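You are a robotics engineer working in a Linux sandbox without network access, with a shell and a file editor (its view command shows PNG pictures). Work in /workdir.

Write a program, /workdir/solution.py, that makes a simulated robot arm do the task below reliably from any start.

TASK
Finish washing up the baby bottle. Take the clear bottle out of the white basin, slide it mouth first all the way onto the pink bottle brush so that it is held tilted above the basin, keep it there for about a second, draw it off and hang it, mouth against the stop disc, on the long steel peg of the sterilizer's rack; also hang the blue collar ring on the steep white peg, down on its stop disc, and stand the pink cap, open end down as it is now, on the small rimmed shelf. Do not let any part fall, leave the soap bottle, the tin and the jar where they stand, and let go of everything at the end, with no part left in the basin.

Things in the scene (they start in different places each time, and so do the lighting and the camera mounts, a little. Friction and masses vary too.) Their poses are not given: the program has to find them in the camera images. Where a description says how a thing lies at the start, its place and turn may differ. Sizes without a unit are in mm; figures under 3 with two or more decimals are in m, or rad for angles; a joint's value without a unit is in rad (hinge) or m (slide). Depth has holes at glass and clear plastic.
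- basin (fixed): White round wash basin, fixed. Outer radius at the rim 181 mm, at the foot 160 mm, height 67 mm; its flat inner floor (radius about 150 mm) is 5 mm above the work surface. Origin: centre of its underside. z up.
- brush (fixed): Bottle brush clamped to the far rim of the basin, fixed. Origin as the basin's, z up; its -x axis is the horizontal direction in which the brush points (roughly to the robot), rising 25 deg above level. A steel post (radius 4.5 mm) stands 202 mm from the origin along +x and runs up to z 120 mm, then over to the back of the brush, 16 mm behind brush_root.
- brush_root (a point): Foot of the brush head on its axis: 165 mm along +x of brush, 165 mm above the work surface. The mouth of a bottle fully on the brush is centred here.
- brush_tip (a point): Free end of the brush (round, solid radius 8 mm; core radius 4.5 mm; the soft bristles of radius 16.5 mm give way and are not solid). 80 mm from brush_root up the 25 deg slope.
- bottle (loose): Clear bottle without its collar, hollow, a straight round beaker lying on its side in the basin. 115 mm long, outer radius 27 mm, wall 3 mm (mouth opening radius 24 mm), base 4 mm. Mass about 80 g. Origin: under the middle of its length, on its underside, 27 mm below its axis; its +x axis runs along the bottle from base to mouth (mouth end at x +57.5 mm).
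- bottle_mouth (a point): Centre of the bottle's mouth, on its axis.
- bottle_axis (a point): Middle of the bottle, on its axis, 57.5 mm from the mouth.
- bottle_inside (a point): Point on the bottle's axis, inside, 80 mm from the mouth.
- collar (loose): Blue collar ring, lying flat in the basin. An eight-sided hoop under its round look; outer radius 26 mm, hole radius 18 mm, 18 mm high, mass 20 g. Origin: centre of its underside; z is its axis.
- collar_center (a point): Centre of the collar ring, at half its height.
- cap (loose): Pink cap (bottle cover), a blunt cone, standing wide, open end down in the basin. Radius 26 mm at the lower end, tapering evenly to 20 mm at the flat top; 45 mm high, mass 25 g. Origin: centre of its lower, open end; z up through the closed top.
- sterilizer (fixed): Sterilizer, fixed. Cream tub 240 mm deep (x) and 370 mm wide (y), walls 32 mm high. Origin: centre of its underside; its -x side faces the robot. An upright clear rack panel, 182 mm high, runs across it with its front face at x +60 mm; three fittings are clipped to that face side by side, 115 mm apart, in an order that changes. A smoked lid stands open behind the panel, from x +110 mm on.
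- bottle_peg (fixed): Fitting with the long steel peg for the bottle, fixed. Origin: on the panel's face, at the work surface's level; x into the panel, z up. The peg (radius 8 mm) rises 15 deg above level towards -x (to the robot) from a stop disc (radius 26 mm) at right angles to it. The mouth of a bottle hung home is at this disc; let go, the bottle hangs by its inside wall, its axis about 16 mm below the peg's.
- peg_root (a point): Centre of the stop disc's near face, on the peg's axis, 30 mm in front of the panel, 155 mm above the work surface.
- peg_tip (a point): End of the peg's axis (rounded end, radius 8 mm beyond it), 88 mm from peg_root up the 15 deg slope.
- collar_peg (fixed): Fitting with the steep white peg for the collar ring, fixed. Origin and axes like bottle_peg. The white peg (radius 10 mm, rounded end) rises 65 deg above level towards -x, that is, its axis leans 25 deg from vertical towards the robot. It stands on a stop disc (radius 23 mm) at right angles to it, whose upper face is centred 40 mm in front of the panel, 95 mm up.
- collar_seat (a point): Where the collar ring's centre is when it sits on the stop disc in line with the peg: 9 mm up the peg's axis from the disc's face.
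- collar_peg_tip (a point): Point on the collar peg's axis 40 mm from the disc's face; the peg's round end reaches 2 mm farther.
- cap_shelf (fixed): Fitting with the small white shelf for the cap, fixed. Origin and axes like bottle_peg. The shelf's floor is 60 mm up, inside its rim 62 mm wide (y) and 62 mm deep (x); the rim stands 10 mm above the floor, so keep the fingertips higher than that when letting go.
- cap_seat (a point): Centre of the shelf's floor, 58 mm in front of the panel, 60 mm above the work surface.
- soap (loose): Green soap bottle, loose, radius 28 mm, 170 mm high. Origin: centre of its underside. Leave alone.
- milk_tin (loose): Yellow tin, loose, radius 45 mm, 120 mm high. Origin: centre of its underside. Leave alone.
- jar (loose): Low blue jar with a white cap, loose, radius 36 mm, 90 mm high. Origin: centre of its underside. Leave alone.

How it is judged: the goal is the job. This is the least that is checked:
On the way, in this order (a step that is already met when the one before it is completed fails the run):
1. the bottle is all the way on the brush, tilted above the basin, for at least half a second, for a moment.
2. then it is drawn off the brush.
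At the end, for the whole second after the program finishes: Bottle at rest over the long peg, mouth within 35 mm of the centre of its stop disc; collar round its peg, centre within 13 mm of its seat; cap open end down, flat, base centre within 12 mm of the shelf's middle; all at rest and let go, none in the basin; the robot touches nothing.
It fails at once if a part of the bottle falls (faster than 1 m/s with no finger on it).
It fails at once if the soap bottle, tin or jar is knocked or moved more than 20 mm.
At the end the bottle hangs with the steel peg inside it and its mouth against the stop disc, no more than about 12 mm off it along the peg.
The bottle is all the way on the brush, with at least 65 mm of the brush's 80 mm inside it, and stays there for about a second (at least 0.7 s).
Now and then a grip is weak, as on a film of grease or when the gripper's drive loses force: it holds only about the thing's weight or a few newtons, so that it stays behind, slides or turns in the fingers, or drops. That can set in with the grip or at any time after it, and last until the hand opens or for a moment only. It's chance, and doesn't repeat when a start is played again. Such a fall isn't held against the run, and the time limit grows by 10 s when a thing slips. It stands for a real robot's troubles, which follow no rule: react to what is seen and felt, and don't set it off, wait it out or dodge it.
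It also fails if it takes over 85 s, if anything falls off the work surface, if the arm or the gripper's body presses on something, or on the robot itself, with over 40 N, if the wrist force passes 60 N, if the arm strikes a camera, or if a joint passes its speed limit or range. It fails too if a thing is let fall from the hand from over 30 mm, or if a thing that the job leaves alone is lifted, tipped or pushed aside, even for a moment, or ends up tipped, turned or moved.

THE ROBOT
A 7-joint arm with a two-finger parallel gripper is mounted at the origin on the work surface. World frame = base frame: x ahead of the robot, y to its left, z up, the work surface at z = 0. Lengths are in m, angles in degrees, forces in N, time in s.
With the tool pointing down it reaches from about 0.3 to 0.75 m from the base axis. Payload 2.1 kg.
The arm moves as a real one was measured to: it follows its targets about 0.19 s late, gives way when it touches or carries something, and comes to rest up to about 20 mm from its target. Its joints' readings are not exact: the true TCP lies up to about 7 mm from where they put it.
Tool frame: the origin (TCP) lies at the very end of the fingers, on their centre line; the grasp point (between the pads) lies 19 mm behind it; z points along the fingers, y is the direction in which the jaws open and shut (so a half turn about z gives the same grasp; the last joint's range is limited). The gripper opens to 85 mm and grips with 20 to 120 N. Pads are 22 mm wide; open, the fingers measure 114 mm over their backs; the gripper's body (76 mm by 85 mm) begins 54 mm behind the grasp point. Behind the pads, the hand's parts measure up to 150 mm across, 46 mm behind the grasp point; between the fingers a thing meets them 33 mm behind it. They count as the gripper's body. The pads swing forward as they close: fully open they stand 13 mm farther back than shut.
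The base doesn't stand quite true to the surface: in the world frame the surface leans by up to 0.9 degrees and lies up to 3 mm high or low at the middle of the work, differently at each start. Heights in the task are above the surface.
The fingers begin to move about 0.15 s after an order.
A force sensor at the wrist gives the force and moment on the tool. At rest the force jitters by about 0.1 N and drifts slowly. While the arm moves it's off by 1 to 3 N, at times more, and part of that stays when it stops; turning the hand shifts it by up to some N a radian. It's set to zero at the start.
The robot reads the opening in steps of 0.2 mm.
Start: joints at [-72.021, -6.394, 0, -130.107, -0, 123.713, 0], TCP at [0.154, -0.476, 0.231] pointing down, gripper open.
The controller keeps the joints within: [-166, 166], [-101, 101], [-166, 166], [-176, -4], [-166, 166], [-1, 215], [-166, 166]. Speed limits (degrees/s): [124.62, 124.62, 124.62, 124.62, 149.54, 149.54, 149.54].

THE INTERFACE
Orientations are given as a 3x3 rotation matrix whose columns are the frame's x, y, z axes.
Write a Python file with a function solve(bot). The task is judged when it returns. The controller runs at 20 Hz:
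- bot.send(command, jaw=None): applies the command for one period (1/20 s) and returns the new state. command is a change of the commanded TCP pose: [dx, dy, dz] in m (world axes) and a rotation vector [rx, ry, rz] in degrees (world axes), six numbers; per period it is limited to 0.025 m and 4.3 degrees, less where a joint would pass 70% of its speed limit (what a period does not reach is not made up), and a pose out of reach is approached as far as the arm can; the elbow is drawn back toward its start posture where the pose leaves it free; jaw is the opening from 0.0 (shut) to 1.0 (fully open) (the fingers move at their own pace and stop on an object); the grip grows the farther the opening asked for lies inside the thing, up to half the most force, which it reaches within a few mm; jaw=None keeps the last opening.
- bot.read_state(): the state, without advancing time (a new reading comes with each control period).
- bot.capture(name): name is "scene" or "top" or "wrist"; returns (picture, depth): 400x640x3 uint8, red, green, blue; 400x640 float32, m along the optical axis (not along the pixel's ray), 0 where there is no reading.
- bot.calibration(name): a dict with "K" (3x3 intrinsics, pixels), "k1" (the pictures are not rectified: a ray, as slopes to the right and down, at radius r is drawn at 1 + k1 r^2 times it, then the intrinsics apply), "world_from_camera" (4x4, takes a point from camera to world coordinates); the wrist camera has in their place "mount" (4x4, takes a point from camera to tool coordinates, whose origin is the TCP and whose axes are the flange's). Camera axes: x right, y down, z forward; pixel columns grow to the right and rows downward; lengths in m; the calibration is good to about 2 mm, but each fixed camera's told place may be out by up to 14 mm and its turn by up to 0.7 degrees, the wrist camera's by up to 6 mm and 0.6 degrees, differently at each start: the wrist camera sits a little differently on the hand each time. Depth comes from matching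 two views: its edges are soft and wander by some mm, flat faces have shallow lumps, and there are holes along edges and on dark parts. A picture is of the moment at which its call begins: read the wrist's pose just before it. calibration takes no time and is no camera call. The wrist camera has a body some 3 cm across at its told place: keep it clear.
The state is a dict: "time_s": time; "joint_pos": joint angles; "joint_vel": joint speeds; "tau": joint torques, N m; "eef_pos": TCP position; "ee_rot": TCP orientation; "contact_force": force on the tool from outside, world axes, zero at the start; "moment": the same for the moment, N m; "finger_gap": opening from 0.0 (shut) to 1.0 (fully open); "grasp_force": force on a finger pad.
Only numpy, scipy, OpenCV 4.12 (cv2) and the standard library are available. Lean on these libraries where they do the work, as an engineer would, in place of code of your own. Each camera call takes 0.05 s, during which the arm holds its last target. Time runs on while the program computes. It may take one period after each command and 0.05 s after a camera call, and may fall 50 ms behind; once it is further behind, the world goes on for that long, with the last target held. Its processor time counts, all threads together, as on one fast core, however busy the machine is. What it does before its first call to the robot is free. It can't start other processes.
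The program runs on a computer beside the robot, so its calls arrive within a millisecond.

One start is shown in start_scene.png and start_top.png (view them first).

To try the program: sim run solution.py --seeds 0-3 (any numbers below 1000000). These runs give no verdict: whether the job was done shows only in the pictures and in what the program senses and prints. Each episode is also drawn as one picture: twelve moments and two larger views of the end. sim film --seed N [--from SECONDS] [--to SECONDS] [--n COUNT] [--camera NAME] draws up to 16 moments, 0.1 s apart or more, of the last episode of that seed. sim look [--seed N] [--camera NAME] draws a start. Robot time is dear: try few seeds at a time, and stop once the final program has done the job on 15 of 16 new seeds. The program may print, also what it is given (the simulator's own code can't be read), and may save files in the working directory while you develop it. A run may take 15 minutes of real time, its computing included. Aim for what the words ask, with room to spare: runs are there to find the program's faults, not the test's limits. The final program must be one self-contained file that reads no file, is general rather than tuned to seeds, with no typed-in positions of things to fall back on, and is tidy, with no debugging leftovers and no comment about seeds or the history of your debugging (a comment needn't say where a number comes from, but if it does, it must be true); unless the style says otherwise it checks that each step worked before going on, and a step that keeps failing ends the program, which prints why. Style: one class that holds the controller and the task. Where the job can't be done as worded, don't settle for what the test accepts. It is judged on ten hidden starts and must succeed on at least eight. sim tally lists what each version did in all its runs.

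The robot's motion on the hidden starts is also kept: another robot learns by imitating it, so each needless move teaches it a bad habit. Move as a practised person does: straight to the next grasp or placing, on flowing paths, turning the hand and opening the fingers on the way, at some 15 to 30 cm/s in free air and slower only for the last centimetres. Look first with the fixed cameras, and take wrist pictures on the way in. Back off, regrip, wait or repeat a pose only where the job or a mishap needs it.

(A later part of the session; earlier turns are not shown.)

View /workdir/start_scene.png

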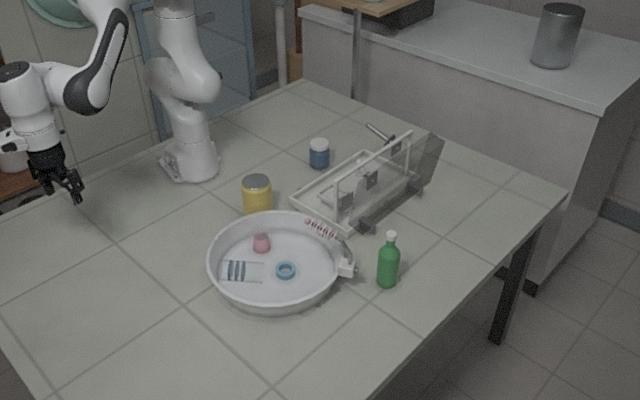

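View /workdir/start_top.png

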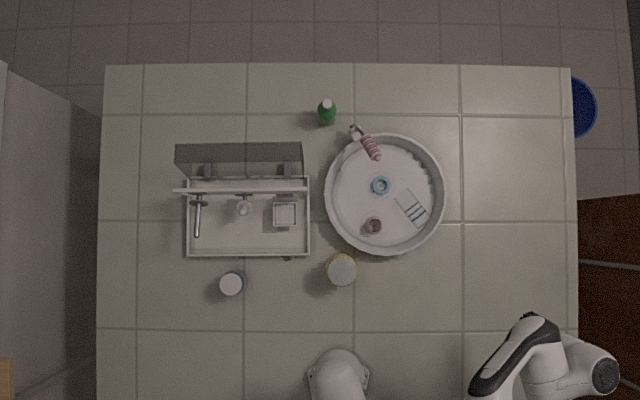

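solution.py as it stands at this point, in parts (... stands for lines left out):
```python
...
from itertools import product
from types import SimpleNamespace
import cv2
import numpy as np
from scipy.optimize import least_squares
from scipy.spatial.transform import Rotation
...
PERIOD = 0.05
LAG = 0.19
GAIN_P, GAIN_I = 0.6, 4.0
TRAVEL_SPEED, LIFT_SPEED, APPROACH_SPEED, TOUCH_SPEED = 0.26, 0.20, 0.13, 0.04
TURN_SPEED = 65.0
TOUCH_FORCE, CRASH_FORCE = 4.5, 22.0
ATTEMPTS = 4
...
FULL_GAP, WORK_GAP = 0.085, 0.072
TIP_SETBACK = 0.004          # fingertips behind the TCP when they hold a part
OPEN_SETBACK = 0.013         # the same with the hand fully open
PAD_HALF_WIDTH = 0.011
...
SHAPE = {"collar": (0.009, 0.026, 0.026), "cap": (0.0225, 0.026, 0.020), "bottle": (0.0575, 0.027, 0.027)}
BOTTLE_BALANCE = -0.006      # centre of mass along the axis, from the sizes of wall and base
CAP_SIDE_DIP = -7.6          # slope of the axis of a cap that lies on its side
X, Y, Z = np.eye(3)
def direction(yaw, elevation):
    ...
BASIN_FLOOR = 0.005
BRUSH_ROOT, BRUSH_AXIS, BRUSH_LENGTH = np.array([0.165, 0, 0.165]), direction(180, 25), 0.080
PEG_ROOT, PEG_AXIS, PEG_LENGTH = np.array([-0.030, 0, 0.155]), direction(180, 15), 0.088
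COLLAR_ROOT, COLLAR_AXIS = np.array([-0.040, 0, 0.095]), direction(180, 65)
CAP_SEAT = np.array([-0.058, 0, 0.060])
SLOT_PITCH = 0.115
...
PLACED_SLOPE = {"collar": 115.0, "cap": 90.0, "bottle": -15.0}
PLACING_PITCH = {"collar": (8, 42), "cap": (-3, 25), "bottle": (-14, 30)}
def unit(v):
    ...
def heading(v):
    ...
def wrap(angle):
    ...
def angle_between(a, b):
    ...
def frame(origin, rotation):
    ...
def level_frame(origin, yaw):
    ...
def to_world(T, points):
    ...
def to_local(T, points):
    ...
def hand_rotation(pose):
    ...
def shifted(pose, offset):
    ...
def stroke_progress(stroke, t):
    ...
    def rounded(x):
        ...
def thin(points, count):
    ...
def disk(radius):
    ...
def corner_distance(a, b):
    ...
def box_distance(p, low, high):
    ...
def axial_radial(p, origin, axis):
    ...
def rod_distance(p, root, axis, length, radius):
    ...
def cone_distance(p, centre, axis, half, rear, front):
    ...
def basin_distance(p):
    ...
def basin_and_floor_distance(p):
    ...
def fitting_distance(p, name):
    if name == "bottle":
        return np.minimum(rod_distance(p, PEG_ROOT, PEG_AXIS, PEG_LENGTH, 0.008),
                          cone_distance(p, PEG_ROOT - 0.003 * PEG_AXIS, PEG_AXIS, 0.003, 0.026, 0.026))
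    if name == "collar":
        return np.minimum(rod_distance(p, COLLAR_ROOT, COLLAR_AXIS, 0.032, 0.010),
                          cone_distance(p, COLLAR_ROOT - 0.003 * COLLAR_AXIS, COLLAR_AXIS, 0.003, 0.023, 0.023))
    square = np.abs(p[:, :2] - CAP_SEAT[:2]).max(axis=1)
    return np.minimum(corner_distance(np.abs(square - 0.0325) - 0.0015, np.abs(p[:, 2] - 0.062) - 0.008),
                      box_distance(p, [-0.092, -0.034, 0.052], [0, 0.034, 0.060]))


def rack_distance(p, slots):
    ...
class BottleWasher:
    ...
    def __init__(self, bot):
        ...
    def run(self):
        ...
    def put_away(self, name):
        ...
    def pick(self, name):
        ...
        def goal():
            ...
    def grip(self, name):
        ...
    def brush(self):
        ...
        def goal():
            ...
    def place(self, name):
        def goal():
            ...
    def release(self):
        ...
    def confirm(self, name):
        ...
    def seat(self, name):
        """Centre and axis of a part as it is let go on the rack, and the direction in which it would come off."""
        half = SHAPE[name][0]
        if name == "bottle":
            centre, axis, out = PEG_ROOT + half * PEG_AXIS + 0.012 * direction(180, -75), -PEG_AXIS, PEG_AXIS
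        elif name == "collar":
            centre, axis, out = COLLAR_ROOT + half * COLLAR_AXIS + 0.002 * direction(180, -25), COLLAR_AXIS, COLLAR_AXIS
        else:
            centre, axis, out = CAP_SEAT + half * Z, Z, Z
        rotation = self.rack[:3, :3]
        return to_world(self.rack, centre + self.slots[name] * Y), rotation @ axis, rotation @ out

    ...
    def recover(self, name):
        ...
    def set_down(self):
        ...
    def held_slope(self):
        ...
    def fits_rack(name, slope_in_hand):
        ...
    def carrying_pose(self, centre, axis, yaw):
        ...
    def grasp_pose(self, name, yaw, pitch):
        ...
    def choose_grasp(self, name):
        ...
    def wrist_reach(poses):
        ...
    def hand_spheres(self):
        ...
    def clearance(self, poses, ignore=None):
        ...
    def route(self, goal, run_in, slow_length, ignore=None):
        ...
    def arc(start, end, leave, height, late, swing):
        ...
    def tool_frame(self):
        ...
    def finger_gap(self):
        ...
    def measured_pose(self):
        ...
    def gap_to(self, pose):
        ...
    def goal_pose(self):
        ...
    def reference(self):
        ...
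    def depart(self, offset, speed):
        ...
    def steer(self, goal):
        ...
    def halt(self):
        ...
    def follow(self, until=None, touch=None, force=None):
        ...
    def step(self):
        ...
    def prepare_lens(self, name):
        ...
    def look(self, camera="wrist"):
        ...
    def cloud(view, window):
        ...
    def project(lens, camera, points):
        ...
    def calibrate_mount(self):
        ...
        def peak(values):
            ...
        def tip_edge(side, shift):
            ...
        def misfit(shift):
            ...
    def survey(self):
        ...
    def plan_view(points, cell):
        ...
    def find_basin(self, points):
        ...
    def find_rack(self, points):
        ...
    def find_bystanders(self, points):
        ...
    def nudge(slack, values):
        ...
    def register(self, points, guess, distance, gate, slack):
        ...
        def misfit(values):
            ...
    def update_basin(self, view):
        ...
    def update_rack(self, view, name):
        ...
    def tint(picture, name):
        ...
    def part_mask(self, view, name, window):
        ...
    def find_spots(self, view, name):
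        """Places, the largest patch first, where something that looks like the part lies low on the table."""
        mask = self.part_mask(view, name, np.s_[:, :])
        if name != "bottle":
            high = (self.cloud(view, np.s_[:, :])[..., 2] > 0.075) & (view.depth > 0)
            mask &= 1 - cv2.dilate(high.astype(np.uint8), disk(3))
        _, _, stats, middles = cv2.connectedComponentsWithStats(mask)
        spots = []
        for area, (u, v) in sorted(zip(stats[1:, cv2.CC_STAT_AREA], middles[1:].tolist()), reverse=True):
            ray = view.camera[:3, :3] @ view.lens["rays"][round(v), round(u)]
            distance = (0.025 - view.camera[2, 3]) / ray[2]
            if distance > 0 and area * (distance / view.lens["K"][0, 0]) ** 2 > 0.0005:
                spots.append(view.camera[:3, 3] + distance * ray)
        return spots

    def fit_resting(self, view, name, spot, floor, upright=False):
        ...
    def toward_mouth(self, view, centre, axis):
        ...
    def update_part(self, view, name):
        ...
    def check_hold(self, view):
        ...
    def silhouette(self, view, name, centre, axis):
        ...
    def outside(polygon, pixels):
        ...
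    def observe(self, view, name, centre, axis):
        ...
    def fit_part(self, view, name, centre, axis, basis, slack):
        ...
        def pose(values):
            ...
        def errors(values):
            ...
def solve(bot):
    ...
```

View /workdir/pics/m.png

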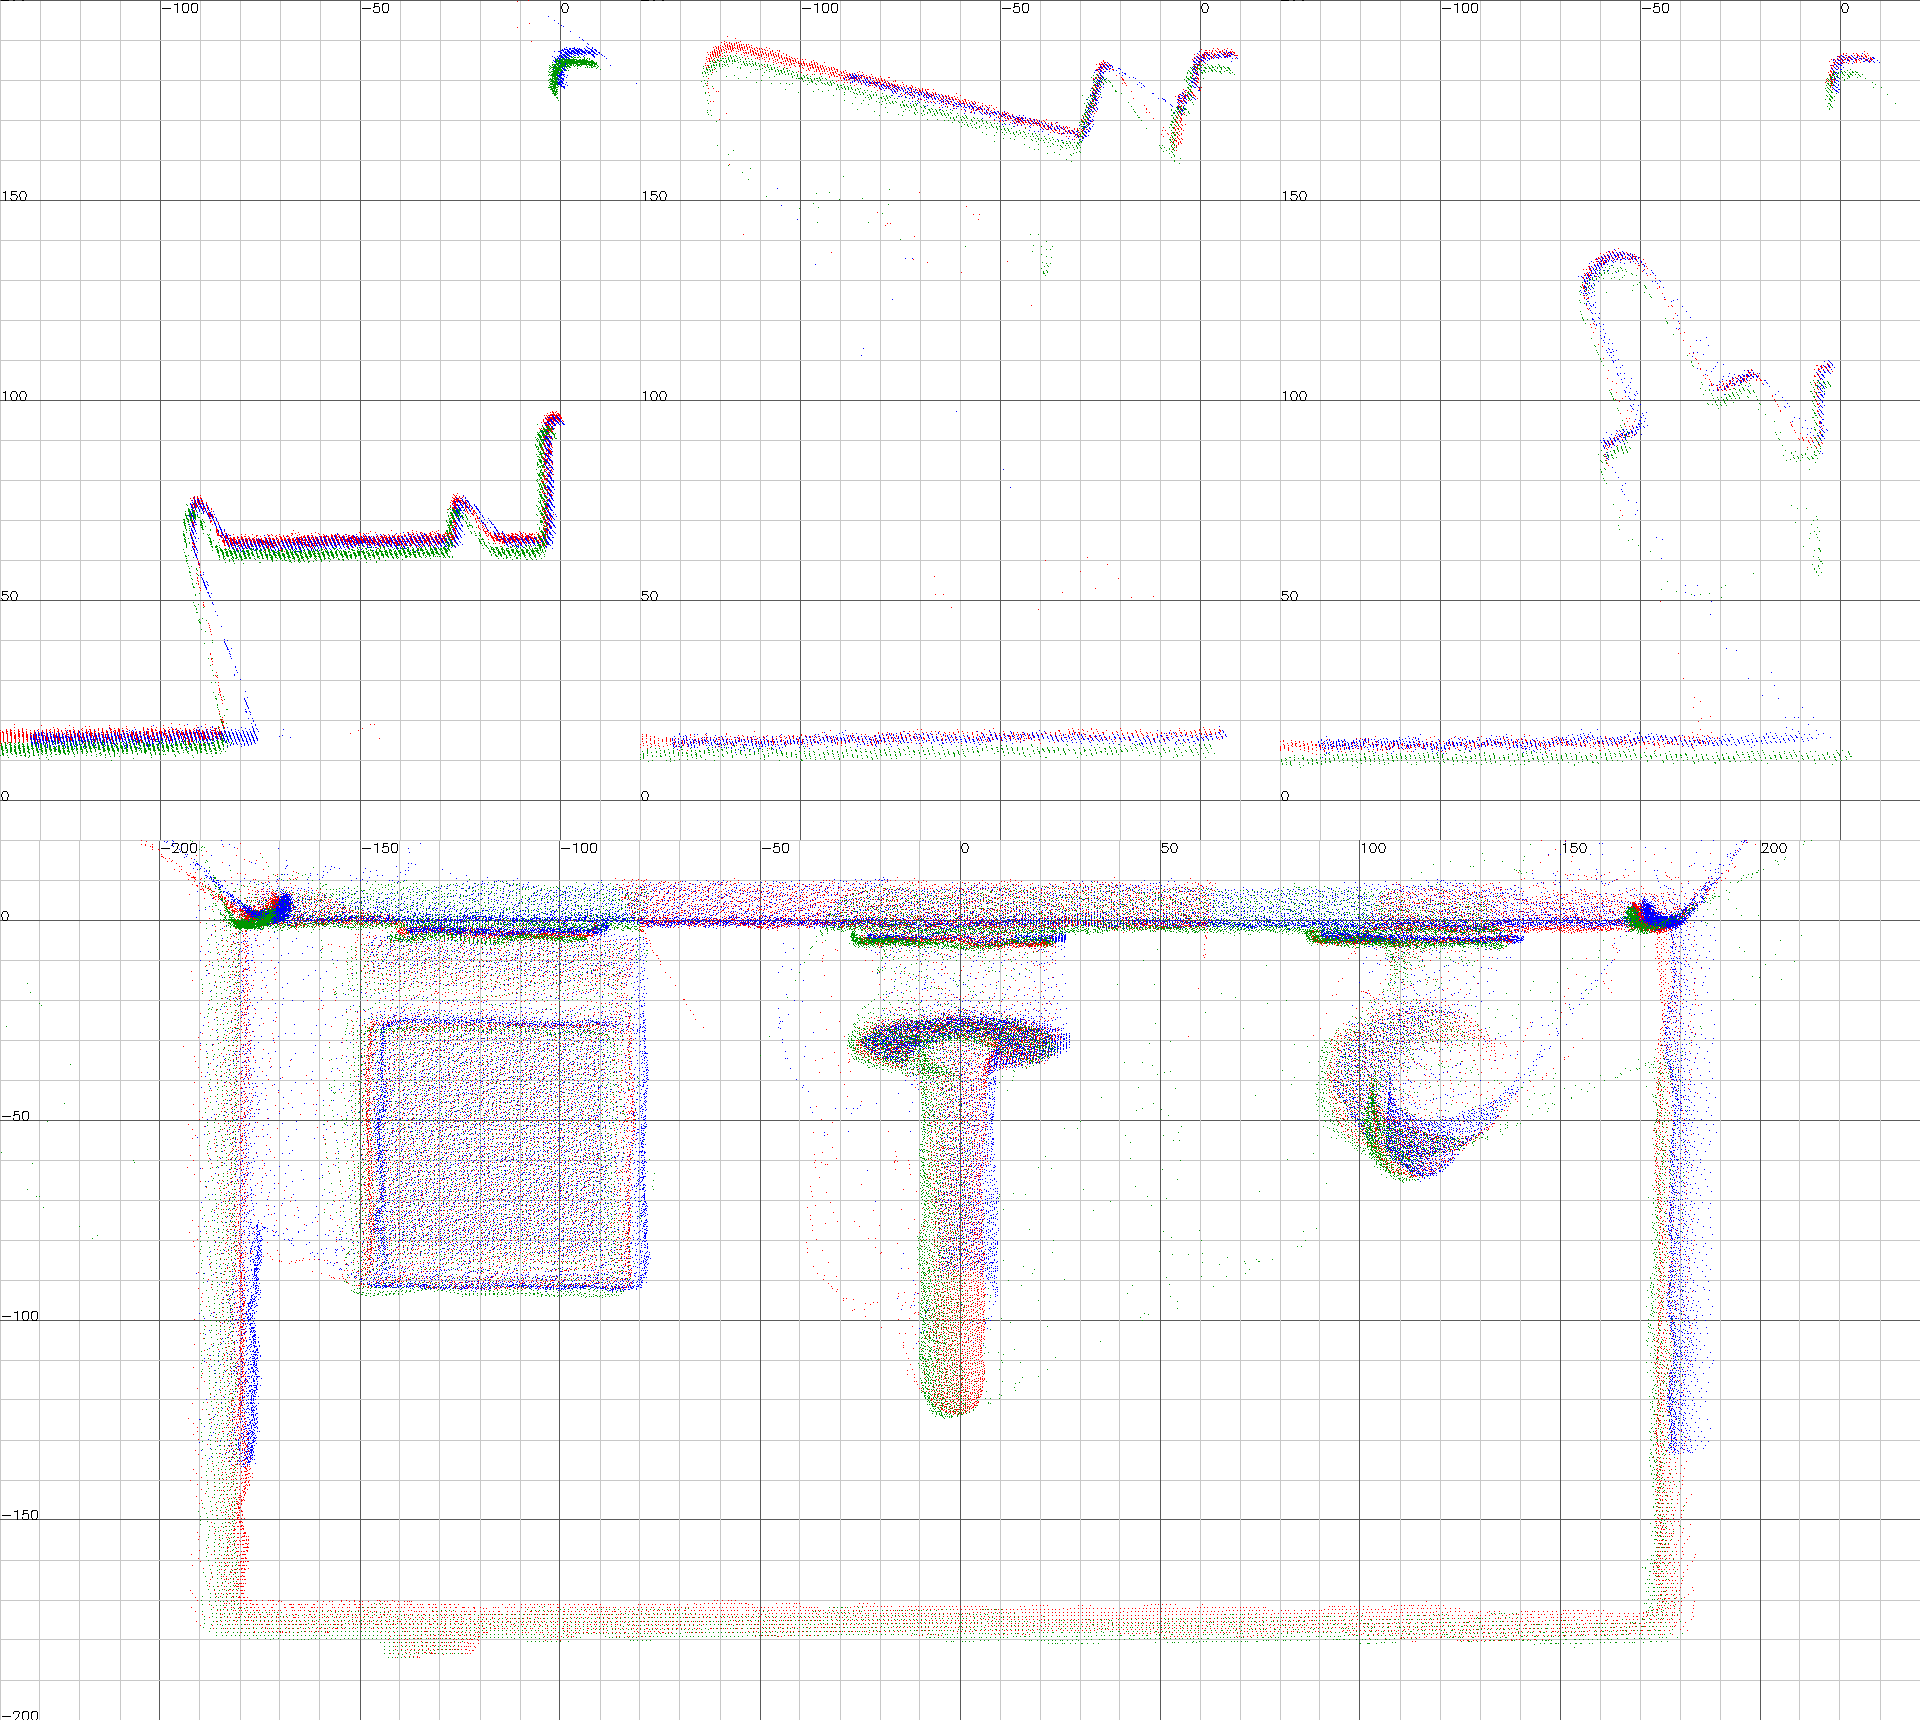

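```bash
cd /workdir; python3 - <<'E'
s=open('solution.py').read()
s=s.replace('''        mask = self.part_mask(view, name, np.s_[:, :])
        if name != "bottle":
            high = (self.cloud(view, np.s_[:, :])[..., 2] > 0.075) & (view.depth > 0)
            mask &= 1 - cv2.dilate(high.astype(np.uint8), disk(3))
''','''        if name == "bottle":
            mask = self.part_mask(view, name, np.s_[:, :])
        else:
            tint = self.tint(view.picture, name)
            width = round(0.16 * view.lens["K"][0, 0] / view.camera[2, 3])
            high = (self.cloud(view, np.s_[:, :])[..., 2] > 0.075) & (view.depth > 0)
            mask = (tint - cv2.blur(tint, (width, width)) > 0.07) & (1 - cv2.dilate(high.astype(np.uint8), disk(3)))
''')
open('solution.py','w').write(s)
E
wc -l solution.py; export OMP_NUM_THREADS=1 OPENBLAS_NUM_THREADS=1; python3 off.py
```

```text
965 solution.py
data/p_00.pkl 0.015 0.010 0.104 [ 433.2 -232.8] -17 [590.2 301.5] 9 -80 4 [-73.1   0. ] 20 0.34 | [-36.9   0. ] 11 0.43 | [-80.1  20. ] 21 0.30 | 
data/p_01.pkl 0.013 0.006 0.099 [ 537.1 -107.1] 31 [558.7 288.9] 12 37 4 [-82.1   0. ] 21 0.46 | [8.6 0. ] 25 0.35 | [36.9 20. ] 47 0.43 | 
data/p_02.pkl 0.010 0.008 0.099 [ 491.1 -222.7] -17 [647.8 223.3] 4 -57 4 [7.4 0. ] 24 0.41 | [-33.5   0. ] 16 0.47 | [-56.9  20. ] 28 0.31 | 
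data/p_03.pkl 0.007 0.006 0.091 [ 511.5 -131.5] 19 [602.8 295.4] 15 22 4 [15.1  0. ] 19 0.42 | [7.2 0. ] 27 0.34 | [21.8 20. ] 47 0.40 | 
data/p_04.pkl 0.009 0.006 0.096 [ 513.9 -125.3] 12 [527.8 365.3] 10 -12 4 [16.2  0. ] 23 0.42 | [-11.1   0. ] 14 0.46 | [-12.3  20. ] 29 0.28 | 
data/p_05.pkl 0.006 0.006 0.090 [ 503.4 -102.6] -1 [578.1 326.8] 9 -31 4 [-5.  0.] 19 0.34 | [9. 0.] 29 0.38 | [-31.  20.] 47 0.37 | 
data/p_06.pkl 0.009 0.006 0.098 [ 492.1 -221.1] 2 [559.2 228.6] 12 46 4 [15.1  0. ] 21 0.42 | [-2.7  0. ] 8 0.48 | [46.3 20. ] -2 0.33 | 
data/p_07.pkl 0.007 0.006 0.093 [ 437.  -274.6] -14 [649.2 164.1] -2 -41 4 [-1.3  0. ] 32 0.39 | [-7.8  0. ] 20 0.34 | [-41.1  20. ] 47 0.38 | 
data/p_08.pkl 0.014 0.008 0.111 [ 456.9 -255.8] 9 [592.3 225.4] -5 -24 4 [10.  0.] 22 0.42 | [-7.4  0. ] 29 0.34 | [-24.4  20. ] 47 0.37 | 
data/p_09.pkl 0.007 0.006 0.102 [ 522.1 -182.6] 13 [589.7 344.7] 15 -44 4 [-26.6   0. ] 21 0.36 | [2. 0.] 19 0.48 | [-43.7  20. ] 13 0.36 | 
data/p_10.pkl 0.007 0.007 0.105 [ 520.5 -164.1] -3 [563.4 325.2] 7 -26 4 [4. 0.] 27 0.40 | [-10.8   0. ] 20 0.38 | [-25.6  20. ] 47 0.40 | 
data/p_11.pkl 0.010 0.007 0.111 [ 494.4 -118.9] -13 [593.6 315.8] 9 -12 4 [3.9 0. ] 21 0.36 | [-23.1   0. ] 8 0.45 | [-12.  10.] 19 0.31 | 
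data/p_12.pkl 0.008 0.007 0.094 [ 445.8 -263. ] -31 [557.5 169.7] -1 -21 4 [-23.8   0. ] 20 0.35 | [-7.4  0. ] 44 0.36 | [-21.5  20. ] 42 0.38 | 
data/p_13.pkl 0.010 0.007 0.109 [ 547.6 -190.6] 0 [603.5 359.7] 11 39 4 [11.3  0. ] 20 0.46 | [-17.2   0. ] 7 0.52 | [39.1 20. ] 6 0.36 | 
data/p_14.pkl 0.010 0.007 0.118 [ 490.4 -217.3] 12 [655.9 286.5] 11 -43 4 [15.7  0. ] 23 0.43 | [8.2 0. ] 21 0.35 | [-42.7  20. ] 47 0.39 | 
Traceback (most recent call last):
  File "/workdir/off.py", line 24, in <module>
    d=pickle.load(open(f,'rb'));t0=time.process_time();w=S.BottleWasher(Bot(d,d['state']));t1=time.process_time();w.calibrate_mount();t2=time.process_time();w.survey();t3=time.process_time()
                                                                                                                                                             ~~~~~~~~^^
  File "/workdir/solution.py", line 698, in survey
    raise RuntimeError(f"the {name} is not seen in the basin")
RuntimeError: the cap is not seen in the basin
```

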